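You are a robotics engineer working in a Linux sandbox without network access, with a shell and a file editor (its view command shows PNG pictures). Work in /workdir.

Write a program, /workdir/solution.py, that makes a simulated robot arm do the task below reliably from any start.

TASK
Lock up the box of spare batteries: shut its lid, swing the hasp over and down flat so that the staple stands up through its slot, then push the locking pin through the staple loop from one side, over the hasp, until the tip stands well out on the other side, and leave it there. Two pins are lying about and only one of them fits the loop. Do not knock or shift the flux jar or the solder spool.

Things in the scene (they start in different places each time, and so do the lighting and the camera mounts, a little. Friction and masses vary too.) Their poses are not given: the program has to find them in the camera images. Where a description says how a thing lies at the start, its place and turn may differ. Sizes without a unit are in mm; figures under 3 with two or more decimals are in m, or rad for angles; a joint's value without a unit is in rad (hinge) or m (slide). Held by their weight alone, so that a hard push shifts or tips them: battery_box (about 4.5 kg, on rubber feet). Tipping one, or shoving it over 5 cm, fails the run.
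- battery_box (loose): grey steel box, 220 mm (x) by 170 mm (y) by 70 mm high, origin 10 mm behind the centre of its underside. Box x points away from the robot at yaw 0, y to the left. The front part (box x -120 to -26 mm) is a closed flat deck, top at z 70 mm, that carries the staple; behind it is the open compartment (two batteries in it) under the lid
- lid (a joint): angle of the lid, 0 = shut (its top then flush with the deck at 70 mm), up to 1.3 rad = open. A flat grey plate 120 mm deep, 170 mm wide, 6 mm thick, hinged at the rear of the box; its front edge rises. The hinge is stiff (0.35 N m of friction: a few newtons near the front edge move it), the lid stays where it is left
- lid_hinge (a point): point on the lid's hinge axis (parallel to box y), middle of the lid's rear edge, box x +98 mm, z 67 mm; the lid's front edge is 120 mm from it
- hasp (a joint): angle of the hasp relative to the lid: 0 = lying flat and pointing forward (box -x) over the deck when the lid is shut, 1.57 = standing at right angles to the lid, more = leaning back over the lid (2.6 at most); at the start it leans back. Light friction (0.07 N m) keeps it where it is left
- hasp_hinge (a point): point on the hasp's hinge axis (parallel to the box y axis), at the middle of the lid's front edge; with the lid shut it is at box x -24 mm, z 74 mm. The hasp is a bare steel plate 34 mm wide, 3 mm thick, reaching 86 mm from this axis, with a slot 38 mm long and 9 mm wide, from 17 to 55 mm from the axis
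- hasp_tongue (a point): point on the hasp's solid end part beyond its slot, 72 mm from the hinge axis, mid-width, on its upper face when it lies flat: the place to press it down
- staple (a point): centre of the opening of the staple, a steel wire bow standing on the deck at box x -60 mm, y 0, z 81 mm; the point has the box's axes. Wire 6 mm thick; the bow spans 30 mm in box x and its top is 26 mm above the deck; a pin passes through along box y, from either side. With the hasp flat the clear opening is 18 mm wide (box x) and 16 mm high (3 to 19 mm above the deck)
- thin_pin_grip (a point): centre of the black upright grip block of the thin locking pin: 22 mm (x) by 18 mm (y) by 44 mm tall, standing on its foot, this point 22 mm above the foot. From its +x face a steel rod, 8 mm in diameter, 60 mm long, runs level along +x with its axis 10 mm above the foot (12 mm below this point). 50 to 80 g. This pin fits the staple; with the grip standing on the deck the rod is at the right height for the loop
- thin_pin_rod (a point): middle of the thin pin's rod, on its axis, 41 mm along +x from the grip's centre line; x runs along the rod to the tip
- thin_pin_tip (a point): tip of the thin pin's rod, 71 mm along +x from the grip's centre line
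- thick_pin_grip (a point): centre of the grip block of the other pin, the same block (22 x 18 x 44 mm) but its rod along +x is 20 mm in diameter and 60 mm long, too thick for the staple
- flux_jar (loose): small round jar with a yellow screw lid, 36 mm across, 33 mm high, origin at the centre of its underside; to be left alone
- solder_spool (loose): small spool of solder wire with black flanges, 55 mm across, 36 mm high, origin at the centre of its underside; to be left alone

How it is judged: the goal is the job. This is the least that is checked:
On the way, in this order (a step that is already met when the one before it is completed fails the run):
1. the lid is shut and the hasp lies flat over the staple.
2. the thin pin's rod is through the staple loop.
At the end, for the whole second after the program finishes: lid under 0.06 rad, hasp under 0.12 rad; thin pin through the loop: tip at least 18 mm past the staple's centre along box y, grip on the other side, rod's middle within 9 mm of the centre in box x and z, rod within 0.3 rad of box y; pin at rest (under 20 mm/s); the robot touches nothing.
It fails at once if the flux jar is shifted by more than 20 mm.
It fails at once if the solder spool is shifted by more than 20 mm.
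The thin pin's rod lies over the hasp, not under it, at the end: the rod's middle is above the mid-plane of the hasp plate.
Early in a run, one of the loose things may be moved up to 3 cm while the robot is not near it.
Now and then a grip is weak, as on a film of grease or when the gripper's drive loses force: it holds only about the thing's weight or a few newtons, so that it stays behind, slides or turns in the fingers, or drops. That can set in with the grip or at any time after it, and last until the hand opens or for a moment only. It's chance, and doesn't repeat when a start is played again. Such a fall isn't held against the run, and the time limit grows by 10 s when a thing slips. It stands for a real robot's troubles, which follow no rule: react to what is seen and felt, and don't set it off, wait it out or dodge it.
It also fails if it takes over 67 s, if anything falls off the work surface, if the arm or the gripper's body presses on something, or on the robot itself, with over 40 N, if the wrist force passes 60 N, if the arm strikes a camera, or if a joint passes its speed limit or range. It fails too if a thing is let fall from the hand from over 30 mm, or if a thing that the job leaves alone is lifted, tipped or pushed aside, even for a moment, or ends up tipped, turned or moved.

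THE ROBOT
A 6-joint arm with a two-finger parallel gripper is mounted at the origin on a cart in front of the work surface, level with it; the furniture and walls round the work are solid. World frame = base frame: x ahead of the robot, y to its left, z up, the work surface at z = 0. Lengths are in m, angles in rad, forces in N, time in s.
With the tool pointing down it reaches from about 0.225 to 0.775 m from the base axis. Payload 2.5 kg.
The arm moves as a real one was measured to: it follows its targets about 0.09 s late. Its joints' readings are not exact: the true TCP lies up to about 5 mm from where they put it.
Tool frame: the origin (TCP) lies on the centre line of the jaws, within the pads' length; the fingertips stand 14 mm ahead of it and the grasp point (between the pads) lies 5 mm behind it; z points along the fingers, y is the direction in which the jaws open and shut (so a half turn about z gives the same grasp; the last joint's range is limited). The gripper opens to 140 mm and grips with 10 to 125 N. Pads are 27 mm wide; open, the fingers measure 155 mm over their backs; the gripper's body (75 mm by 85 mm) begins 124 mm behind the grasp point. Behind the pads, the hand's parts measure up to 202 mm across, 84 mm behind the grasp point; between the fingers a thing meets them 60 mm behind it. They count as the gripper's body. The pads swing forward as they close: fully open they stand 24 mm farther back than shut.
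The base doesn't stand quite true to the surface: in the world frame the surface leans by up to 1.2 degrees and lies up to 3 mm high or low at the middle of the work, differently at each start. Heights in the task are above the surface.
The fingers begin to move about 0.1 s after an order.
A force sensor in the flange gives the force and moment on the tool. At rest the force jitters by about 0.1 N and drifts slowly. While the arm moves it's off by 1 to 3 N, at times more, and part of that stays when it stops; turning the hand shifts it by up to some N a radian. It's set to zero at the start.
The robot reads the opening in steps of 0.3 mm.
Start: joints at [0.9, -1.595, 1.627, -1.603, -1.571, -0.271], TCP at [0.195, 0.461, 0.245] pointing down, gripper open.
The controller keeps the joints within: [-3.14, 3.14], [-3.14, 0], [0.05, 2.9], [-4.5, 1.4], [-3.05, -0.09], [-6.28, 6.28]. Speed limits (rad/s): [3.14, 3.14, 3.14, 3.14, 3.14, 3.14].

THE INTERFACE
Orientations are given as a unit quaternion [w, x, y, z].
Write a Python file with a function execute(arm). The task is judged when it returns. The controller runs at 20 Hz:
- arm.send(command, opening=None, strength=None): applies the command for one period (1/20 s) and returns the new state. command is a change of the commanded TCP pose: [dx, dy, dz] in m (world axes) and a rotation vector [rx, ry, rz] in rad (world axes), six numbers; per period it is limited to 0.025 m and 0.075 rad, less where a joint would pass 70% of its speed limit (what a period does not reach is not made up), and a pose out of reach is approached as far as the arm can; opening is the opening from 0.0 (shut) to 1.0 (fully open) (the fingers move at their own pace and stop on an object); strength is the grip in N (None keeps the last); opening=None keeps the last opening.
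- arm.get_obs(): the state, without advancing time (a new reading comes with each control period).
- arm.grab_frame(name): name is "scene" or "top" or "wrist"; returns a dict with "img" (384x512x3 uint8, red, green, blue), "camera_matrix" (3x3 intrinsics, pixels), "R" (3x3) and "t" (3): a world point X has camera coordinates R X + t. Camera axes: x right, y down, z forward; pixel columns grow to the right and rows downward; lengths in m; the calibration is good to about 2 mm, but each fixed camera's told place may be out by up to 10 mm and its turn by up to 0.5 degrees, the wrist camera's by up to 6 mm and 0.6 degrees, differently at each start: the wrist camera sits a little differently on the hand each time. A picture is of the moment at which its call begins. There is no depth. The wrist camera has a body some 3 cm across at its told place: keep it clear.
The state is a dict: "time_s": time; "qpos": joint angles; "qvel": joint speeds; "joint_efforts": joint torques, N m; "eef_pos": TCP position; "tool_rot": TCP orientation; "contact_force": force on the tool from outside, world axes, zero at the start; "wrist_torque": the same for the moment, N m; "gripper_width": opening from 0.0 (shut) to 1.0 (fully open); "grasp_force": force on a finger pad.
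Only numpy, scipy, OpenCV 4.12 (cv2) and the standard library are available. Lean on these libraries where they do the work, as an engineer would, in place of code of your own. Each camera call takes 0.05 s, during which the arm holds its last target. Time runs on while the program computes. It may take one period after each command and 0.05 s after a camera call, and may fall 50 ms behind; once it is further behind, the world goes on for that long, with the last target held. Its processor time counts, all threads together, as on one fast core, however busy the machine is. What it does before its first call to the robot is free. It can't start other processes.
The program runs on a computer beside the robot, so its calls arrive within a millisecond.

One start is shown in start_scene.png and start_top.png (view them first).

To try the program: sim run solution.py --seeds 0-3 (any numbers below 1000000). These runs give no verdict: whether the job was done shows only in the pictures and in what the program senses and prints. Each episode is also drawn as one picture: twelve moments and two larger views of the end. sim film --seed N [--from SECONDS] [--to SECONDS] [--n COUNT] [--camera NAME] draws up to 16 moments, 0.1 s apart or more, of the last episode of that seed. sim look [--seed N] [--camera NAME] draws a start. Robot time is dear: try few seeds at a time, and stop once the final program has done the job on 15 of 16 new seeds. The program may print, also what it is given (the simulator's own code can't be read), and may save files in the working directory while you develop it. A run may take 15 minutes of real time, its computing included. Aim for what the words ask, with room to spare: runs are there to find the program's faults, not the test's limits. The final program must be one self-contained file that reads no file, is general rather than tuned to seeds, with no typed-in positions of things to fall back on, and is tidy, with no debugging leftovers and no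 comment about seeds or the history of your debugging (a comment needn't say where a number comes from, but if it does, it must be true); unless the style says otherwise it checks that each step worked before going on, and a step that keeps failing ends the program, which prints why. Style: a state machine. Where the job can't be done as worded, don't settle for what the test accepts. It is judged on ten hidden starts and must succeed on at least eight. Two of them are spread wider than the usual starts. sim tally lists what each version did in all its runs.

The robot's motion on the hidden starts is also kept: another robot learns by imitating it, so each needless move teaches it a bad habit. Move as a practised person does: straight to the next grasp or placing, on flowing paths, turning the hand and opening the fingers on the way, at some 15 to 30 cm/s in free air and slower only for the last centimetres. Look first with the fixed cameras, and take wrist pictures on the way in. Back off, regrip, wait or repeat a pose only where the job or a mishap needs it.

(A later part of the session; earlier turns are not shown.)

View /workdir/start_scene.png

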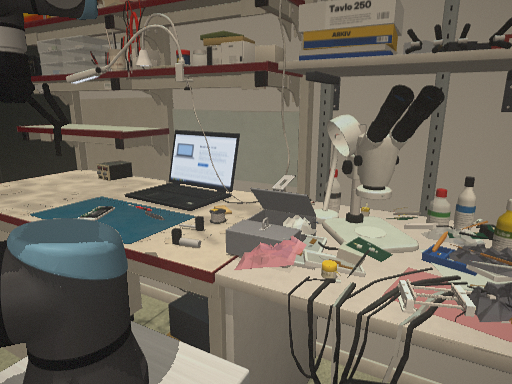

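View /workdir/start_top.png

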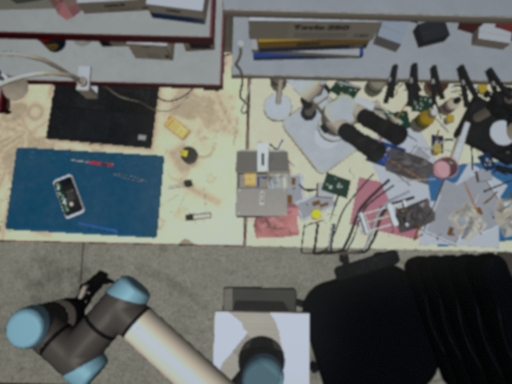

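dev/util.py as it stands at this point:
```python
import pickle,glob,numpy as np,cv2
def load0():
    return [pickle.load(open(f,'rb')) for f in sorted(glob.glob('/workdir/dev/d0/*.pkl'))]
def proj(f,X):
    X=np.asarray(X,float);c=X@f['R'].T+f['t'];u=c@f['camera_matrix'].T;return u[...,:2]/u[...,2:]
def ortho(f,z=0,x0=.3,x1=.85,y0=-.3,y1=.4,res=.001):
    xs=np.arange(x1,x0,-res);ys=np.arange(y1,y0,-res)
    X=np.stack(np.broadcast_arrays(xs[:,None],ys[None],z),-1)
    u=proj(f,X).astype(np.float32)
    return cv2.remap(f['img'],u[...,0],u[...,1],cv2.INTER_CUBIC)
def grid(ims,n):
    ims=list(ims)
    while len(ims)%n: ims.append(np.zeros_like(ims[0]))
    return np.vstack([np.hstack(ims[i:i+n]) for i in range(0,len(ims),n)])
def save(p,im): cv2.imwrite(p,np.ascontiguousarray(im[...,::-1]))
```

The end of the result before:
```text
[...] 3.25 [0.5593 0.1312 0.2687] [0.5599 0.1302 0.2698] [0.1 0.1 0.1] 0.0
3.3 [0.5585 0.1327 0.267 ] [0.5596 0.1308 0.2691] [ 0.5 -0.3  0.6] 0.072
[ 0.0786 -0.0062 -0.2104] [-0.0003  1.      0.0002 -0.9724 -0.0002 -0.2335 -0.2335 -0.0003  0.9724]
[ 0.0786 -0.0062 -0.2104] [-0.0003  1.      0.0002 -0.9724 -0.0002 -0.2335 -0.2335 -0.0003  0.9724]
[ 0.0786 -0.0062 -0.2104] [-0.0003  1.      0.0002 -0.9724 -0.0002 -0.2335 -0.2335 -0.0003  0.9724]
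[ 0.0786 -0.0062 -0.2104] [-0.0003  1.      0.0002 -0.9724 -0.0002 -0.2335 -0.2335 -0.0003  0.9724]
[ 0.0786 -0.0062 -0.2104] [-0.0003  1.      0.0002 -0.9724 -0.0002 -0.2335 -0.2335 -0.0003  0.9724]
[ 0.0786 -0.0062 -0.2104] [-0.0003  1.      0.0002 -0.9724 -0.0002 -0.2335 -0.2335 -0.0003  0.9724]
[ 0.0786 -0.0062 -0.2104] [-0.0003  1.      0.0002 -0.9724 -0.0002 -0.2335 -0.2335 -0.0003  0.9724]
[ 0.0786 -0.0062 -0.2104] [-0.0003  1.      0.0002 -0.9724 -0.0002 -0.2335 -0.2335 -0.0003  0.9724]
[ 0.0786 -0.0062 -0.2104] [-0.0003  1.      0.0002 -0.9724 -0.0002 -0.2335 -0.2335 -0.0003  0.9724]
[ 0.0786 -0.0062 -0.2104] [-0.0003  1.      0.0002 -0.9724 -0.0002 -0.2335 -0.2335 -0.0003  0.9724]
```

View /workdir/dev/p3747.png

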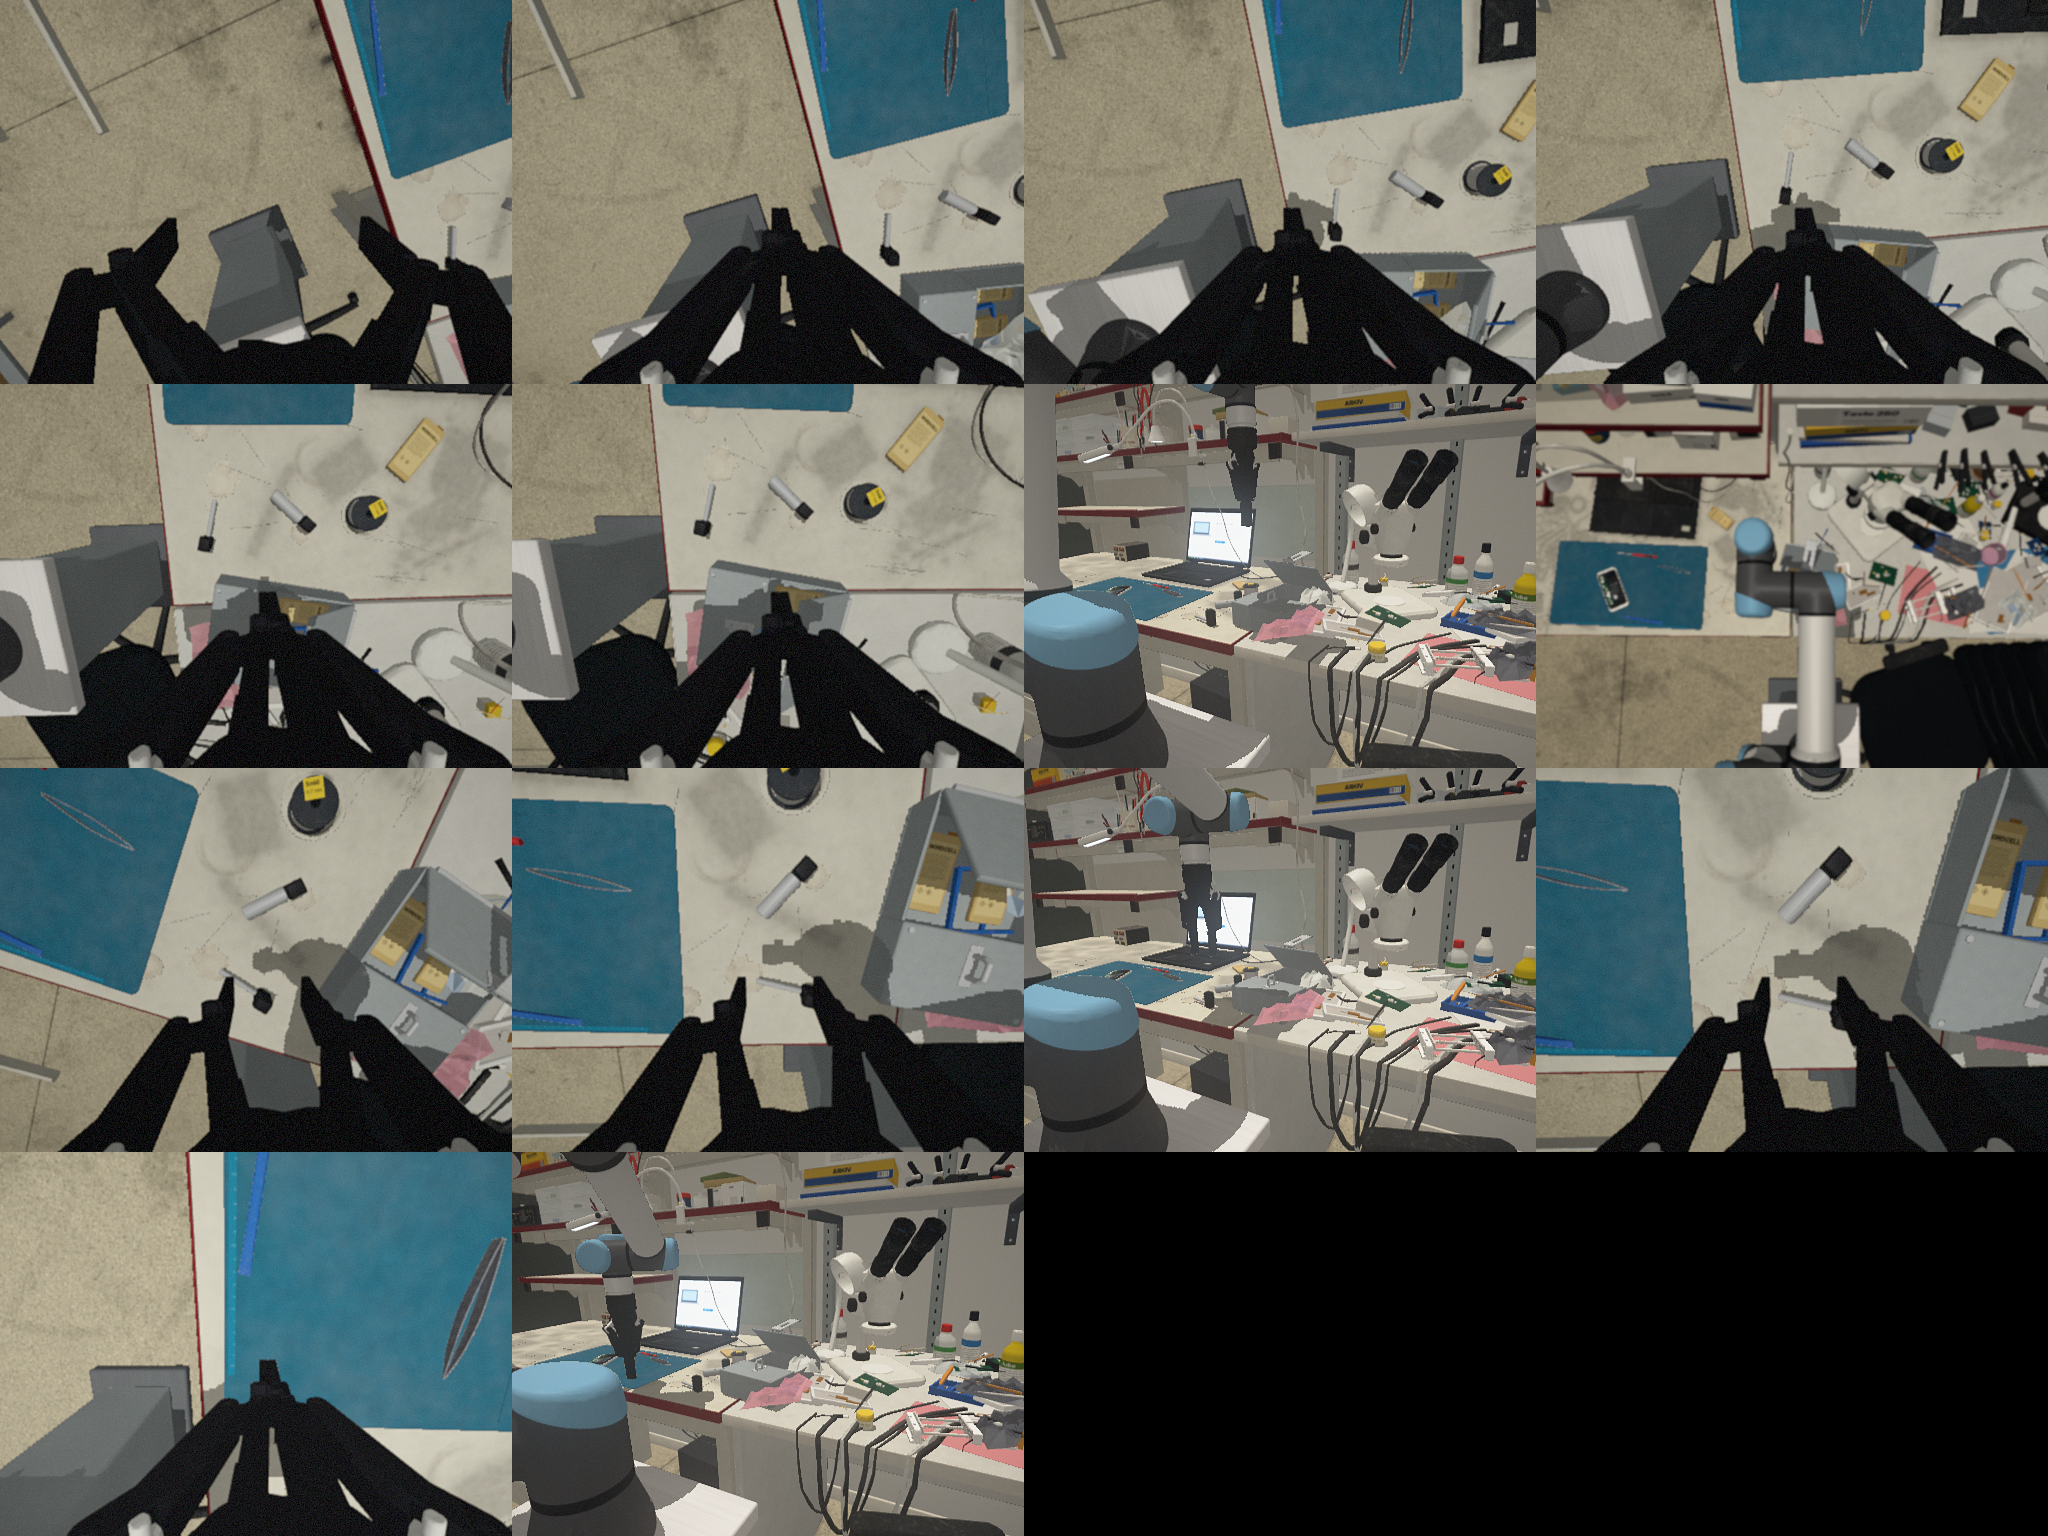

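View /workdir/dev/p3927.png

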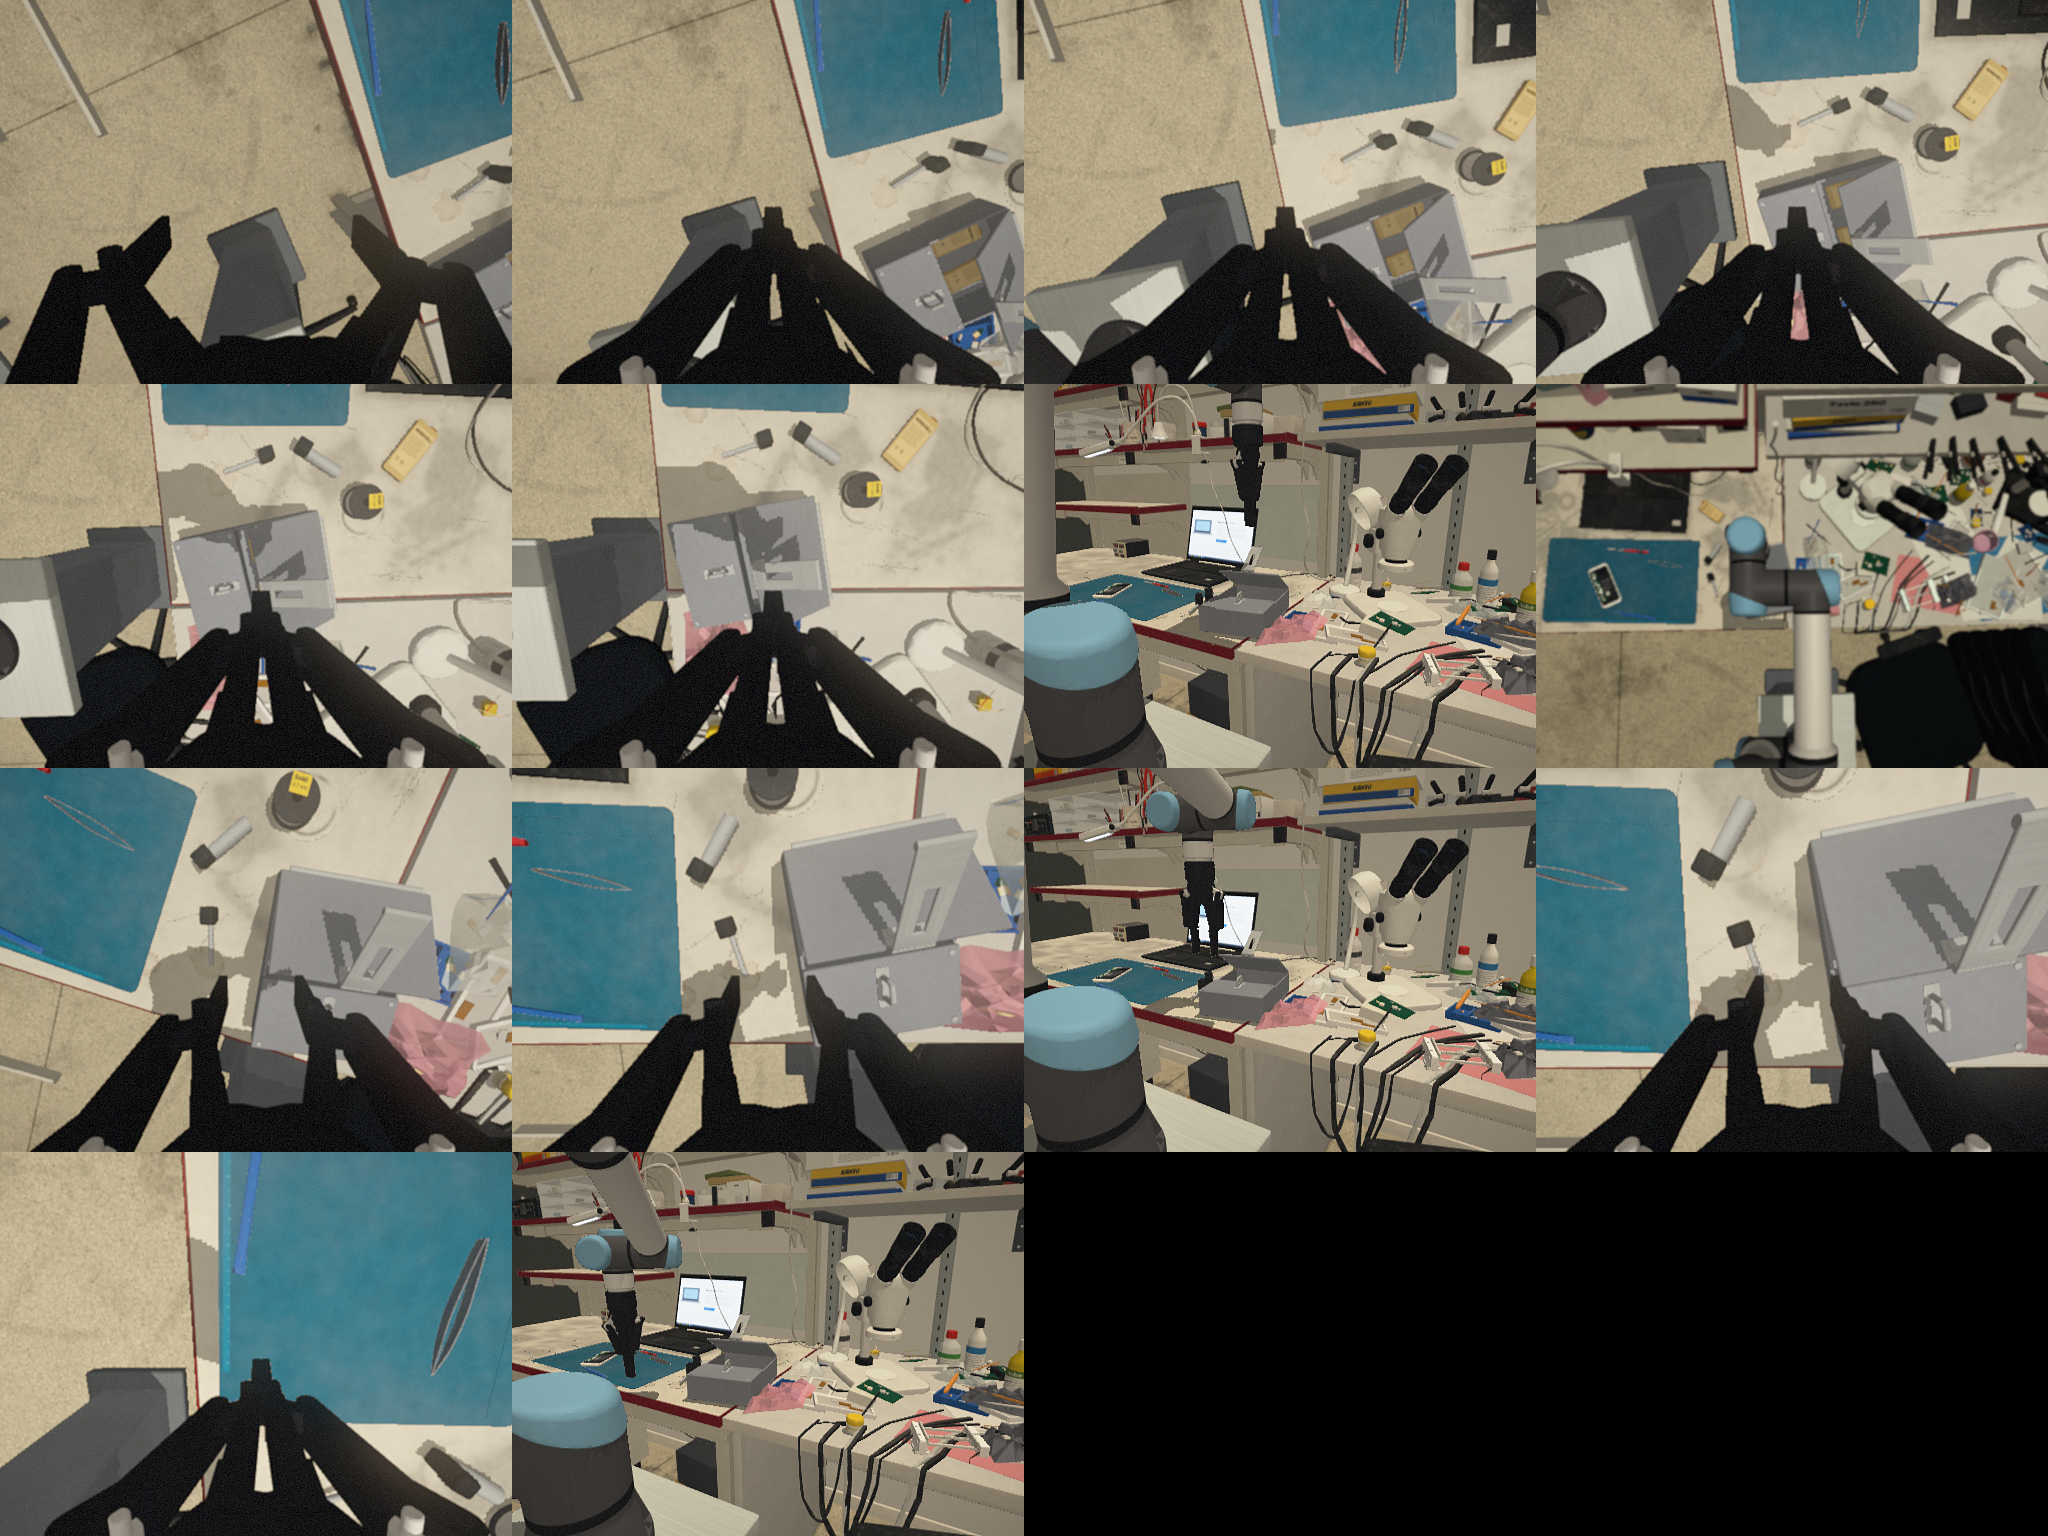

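```bash
cd /workdir/dev; python3 -c "
from util import *
Z=lambda im,x,y,w,h,s:cv2.resize(im[y:y+h,x:x+w],None,fx=s,fy=s,interpolation=cv2.INTER_CUBIC)
A,_=pickle.load(open('d1/3747.pkl','rb'));B,_=pickle.load(open('d1/3927.pkl','rb'));C,_=pickle.load(open('d1/3537.pkl','rb'))
save('a.png',grid([Z(A[11]['img'],212,40,300,240,3),Z(B[11]['img'],212,40,300,240,3),Z(C[11]['img'],212,40,300,240,3),Z(C[10]['img'],212,40,300,240,3)],2))
save('b.png',grid([Z(A[1]['img'],0,0,512,300,3),Z(A[0]['img'],0,0,512,300,3)],1))
gam=lambda im:(255*(im/255)**.5).astype('uint8')
save('c.png',grid([gam(Z(A[14]['img'],190,190,160,120,6)),gam(Z(A[13]['img'],190,190,160,120,6)),gam(Z(A[12]['img'],150,70,160,120,6)),gam(Z(A[2]['img'],80,190,160,120,6))],2))
"
```

View /workdir/dev/a.png

View /workdir/dev/b.png

View /workdir/dev/c.png

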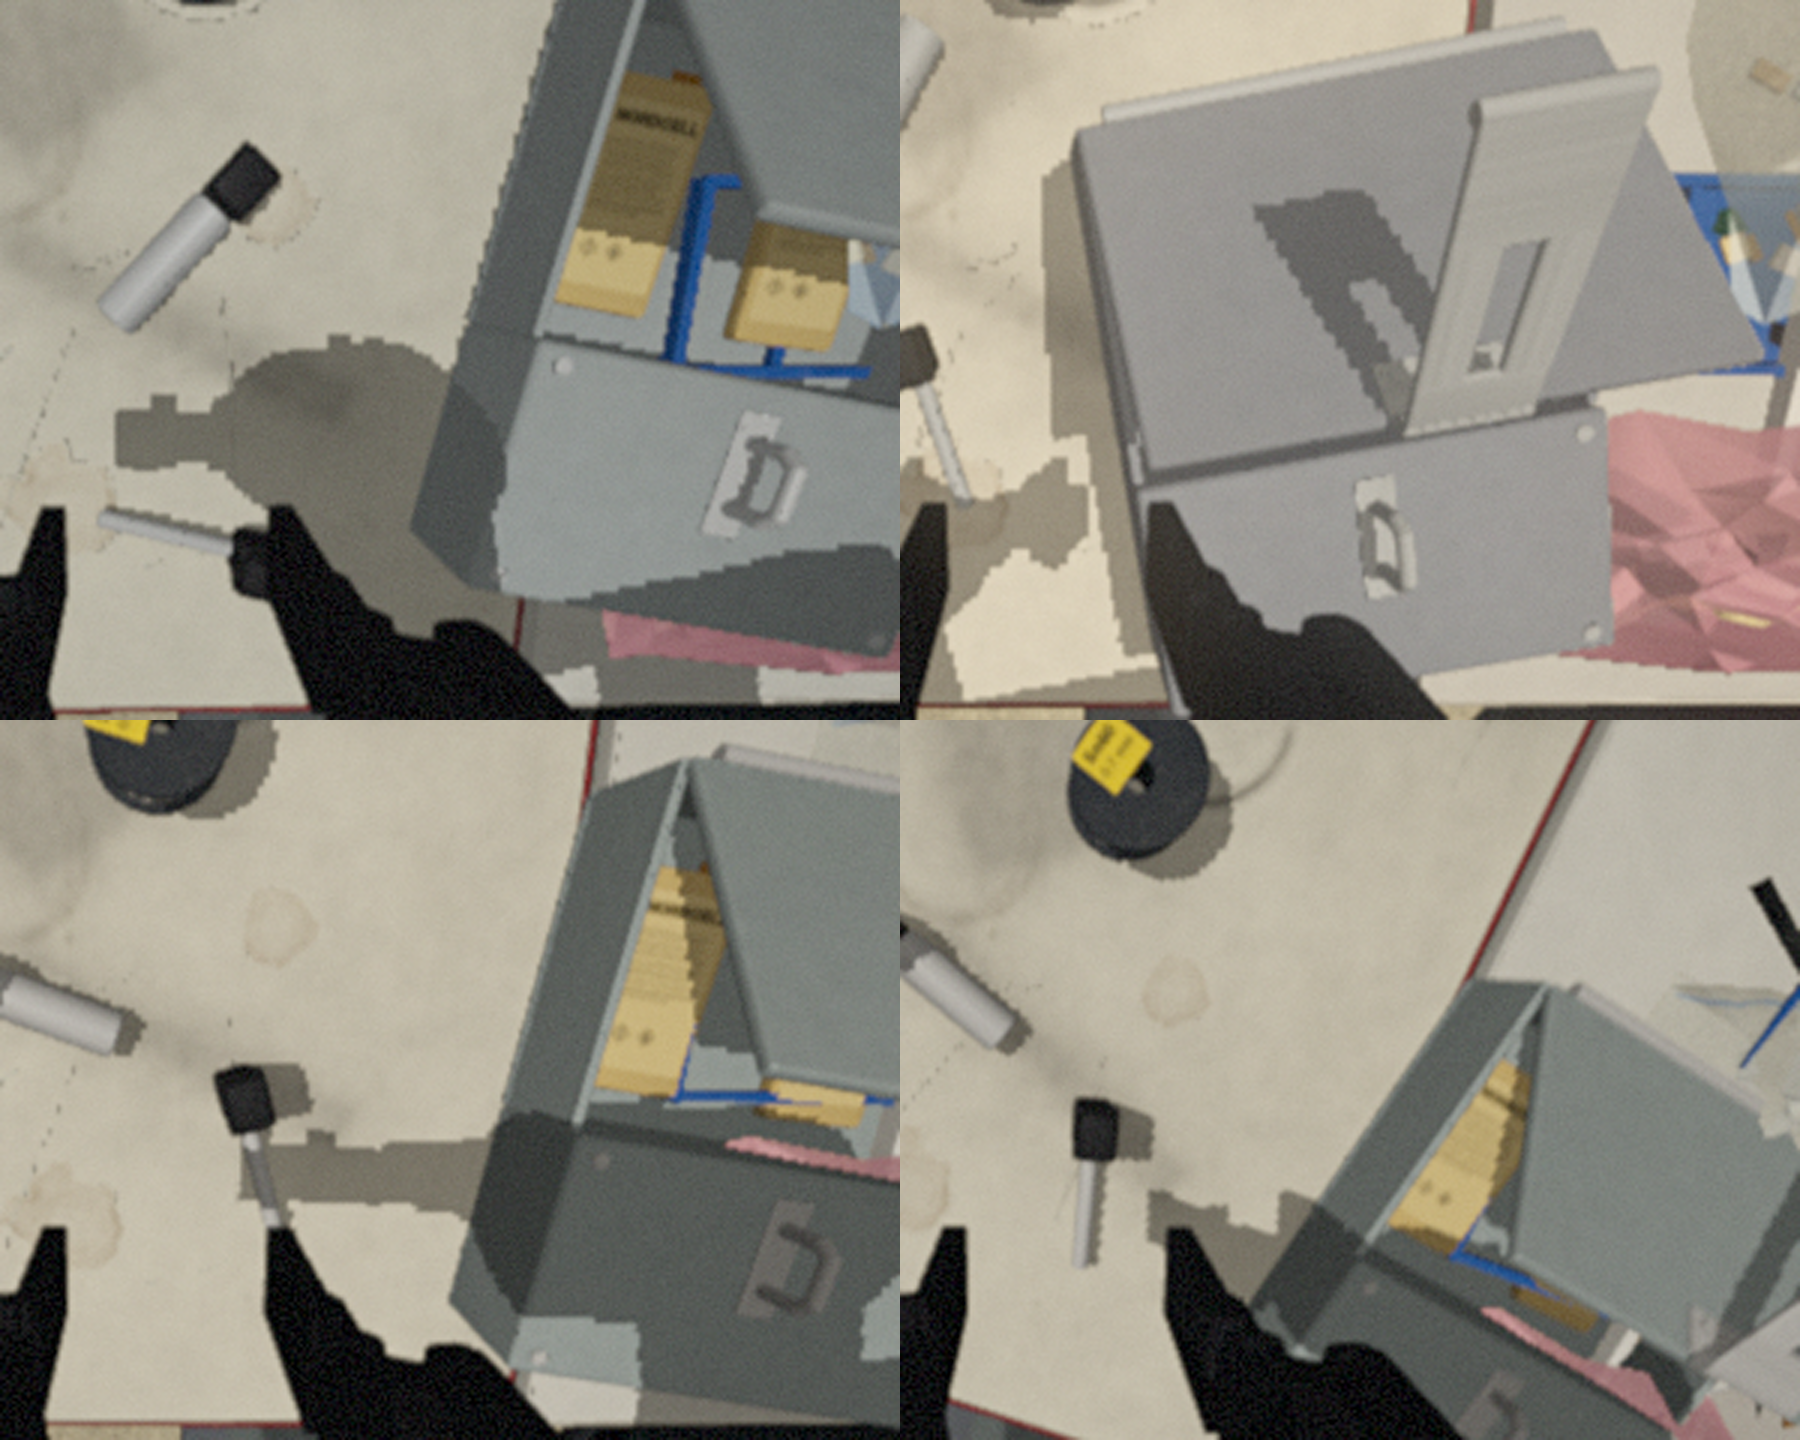

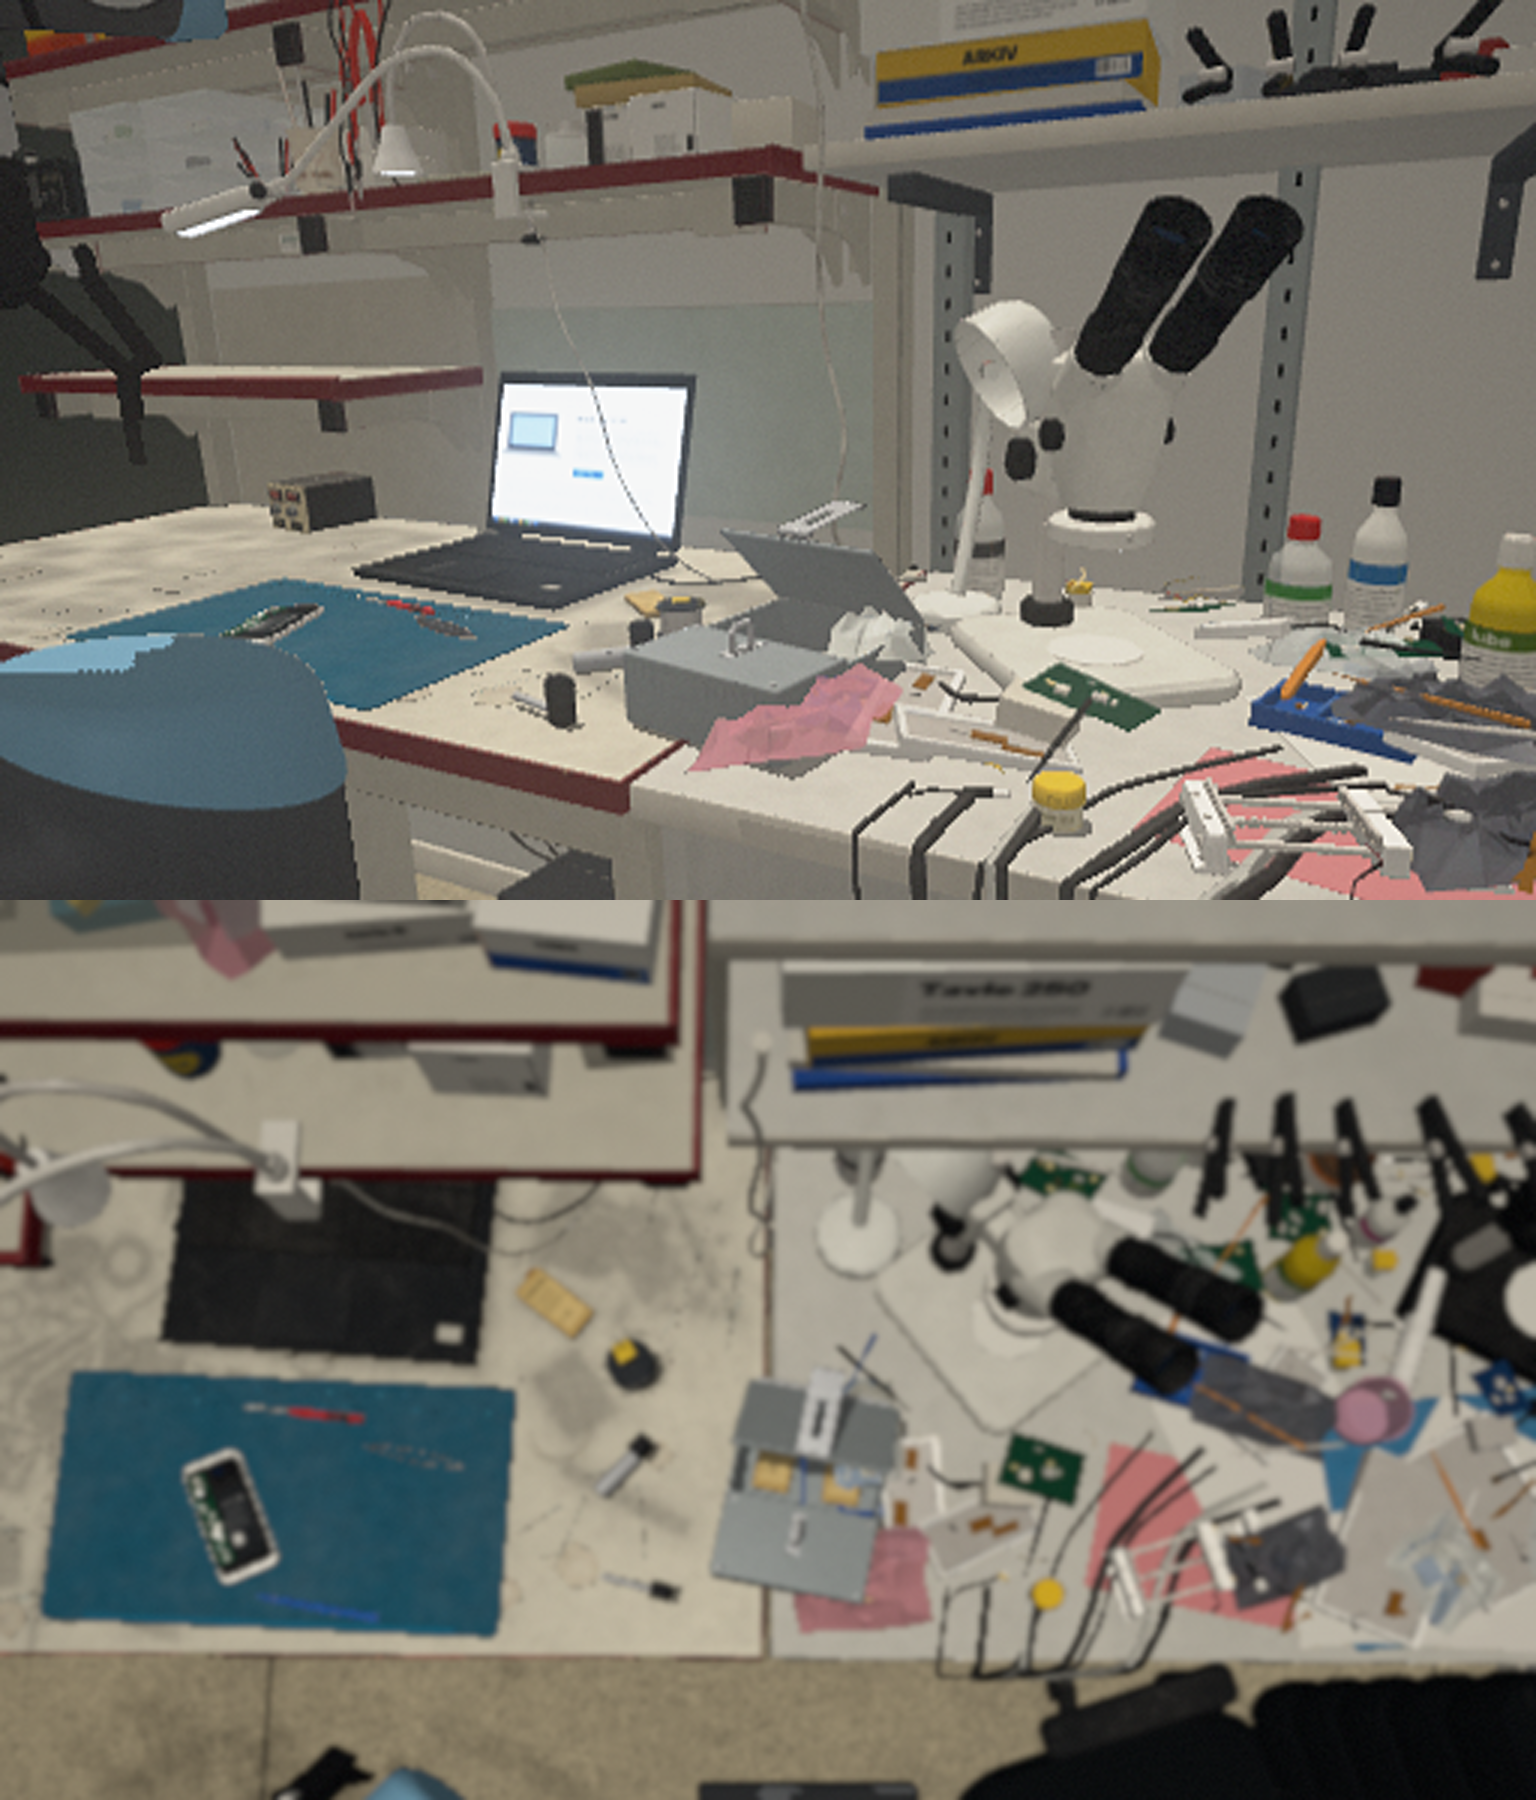

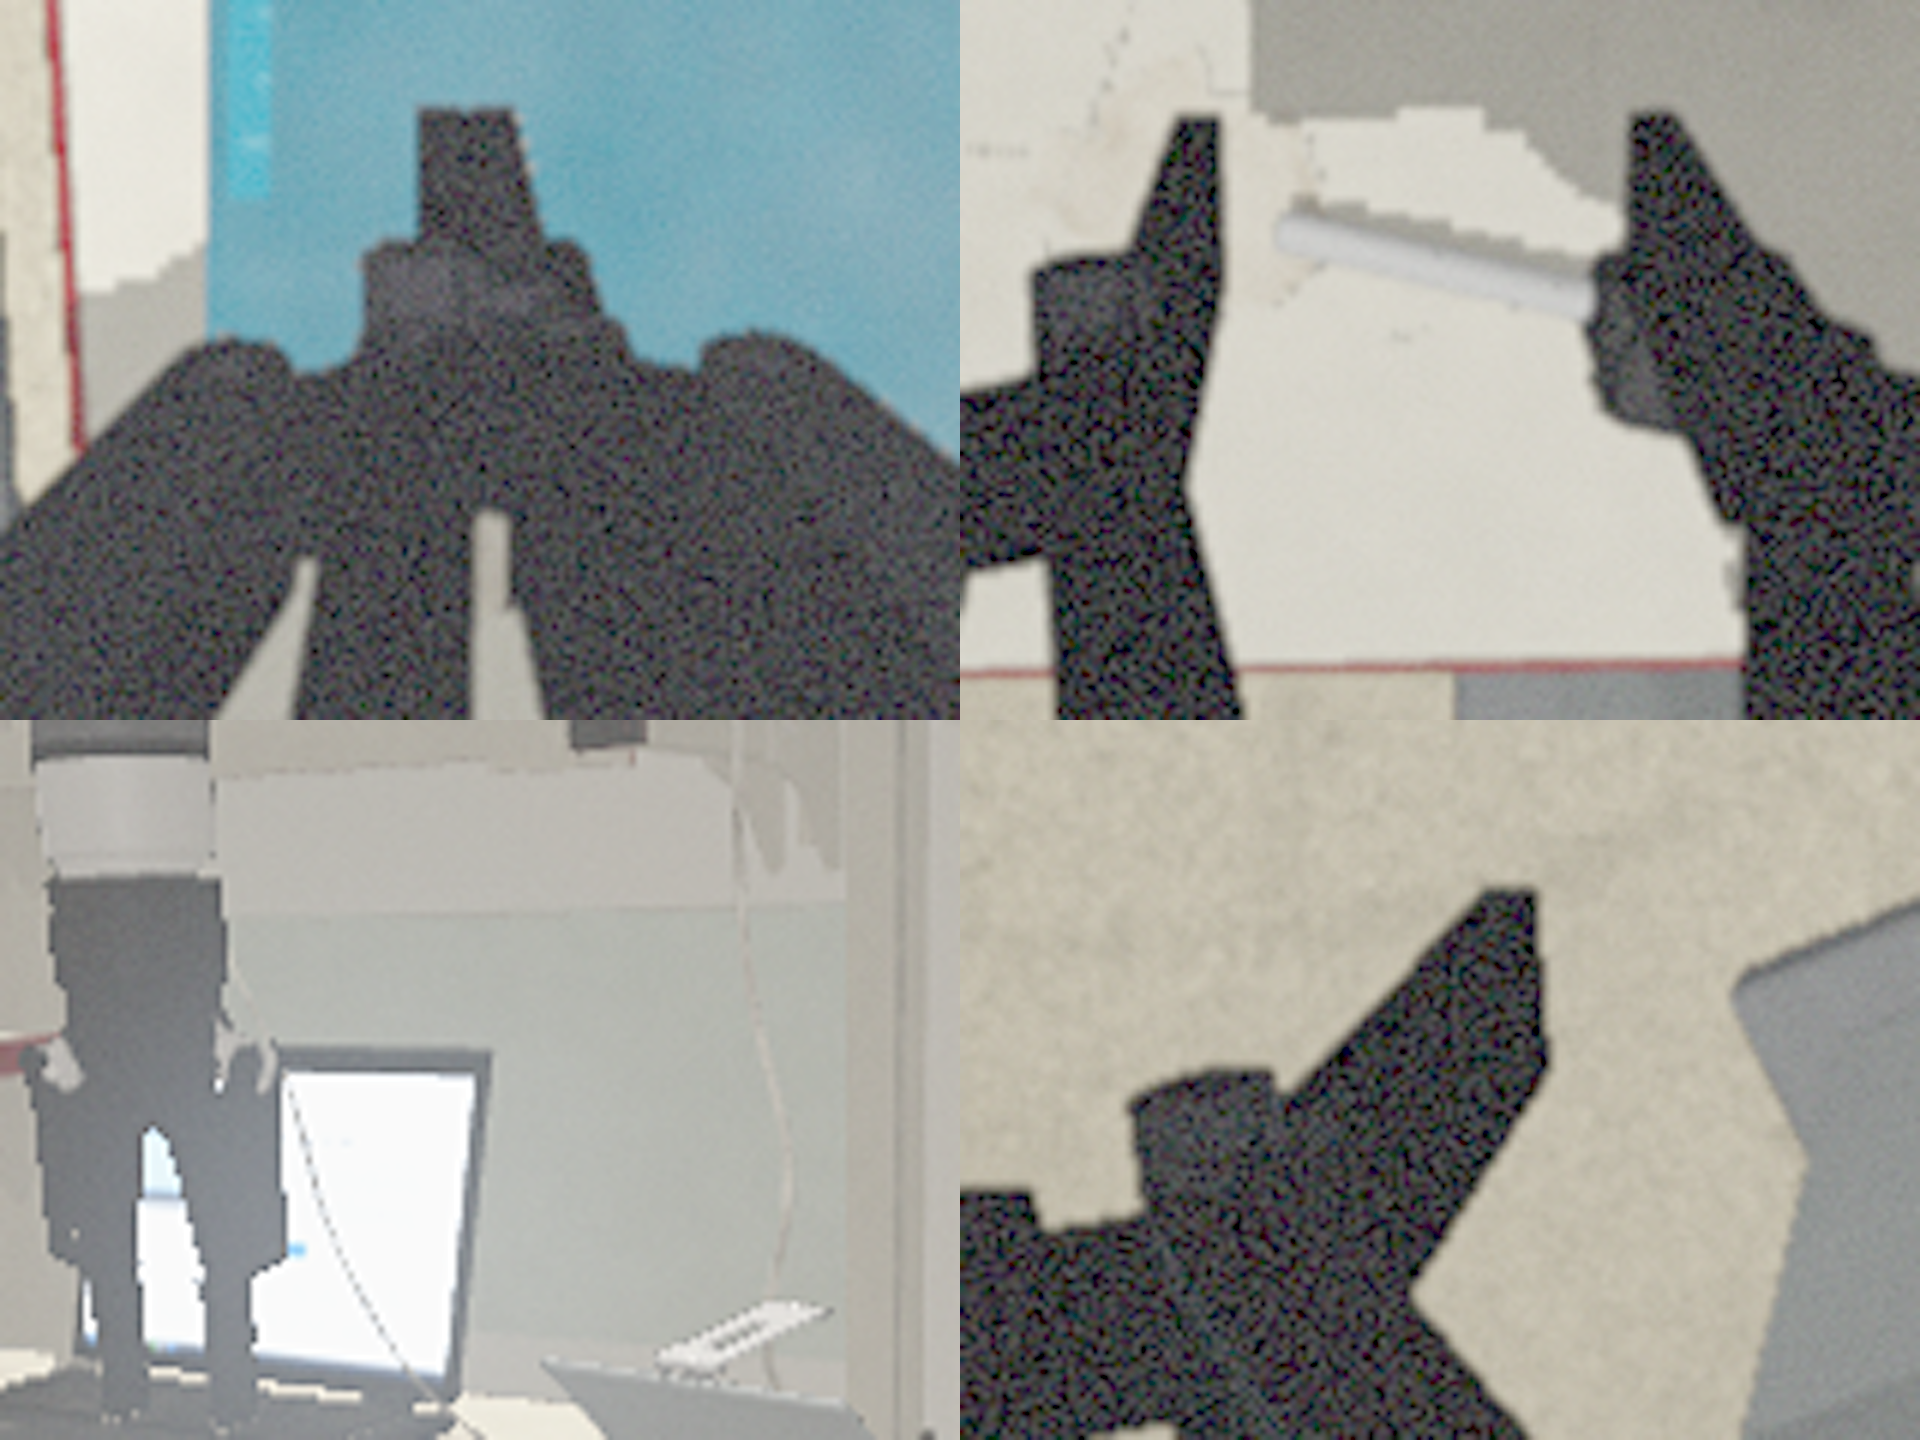

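```bash
cd /workdir/dev; cat >> util.py <<'E'
def tri(fs,us):
    A=[];b=[]
    for f,u in zip(fs,us):
        d=f['R'].T@np.linalg.solve(f['camera_matrix'],[u[0],u[1],1]);d/=np.linalg.norm(d);c=-f['R'].T@f['t']
        P=np.eye(3)-np.outer(d,d);A.append(P);b.append(P@c)
    return np.linalg.lstsq(np.vstack(A),np.hstack(b),rcond=None)[0]
Z=lambda im,x,y,w,h,s:cv2.resize(im[y:y+h,x:x+w],None,fx=s,fy=s,interpolation=cv2.INTER_CUBIC)
np.set_printoptions(precision=4,suppress=True,linewidth=200)
E
python3 -c "
from util import *
A,_=pickle.load(open('d1/3747.pkl','rb'))
for n,s,t in [('shelf',(770,147),(697,272)),('eyepiece',(1178,215),(1175,465)),('eye2',(1270,215),(1235,405)),('lamp',(1000,320),(950,260)),('clamp',(505,160),(278,265)),('ledtip',(1100,400),(1050,350))]:
    print(n,tri([A[1],A[0]],[np.array(s)/3,np.array(t)/3]))
for d in load0():
    g=d['wrist']['img'].astype(float).mean(2)
    m=(g<50)
    out=[]
    for x0,x1 in((140,200),(335,400)):
        r=np.where(m[195:240,x0:x1].sum(1)>3)[0][0]+195
        c=np.where(m[r+1,x0:x1])[0]+x0
        out+= [r,c.min(),c.max()]
    print(np.array(out))
save('a.png',grid([d['wrist']['img'][150:330] for d in load0()],3))
"
```

View /workdir/dev/a.png

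```text
shelf [0.7473 0.1061 0.5082]
eyepiece [ 0.6161 -0.2892  0.4064]
eye2 [ 0.6685 -0.3454  0.4037]
lamp [ 0.8253 -0.1087  0.3337]
clamp [0.7429 0.4291 0.528 ]
ledtip [ 0.7642 -0.216   0.26  ]
[218 167 175 195 378 382]
[216 161 168 218 354 365]
[217 168 176 195 378 383]
[214 164 172 195 377 399]
[211 166 175 209 357 385]
[215 166 174 195 380 385]
[206 168 176 195 380 384]
[214 164 171 195 379 383]
[214 164 171 195 378 381]
[214 168 172 213 365 388]
[216 162 170 195 375 379]
[217 171 178 195 379 382]
```

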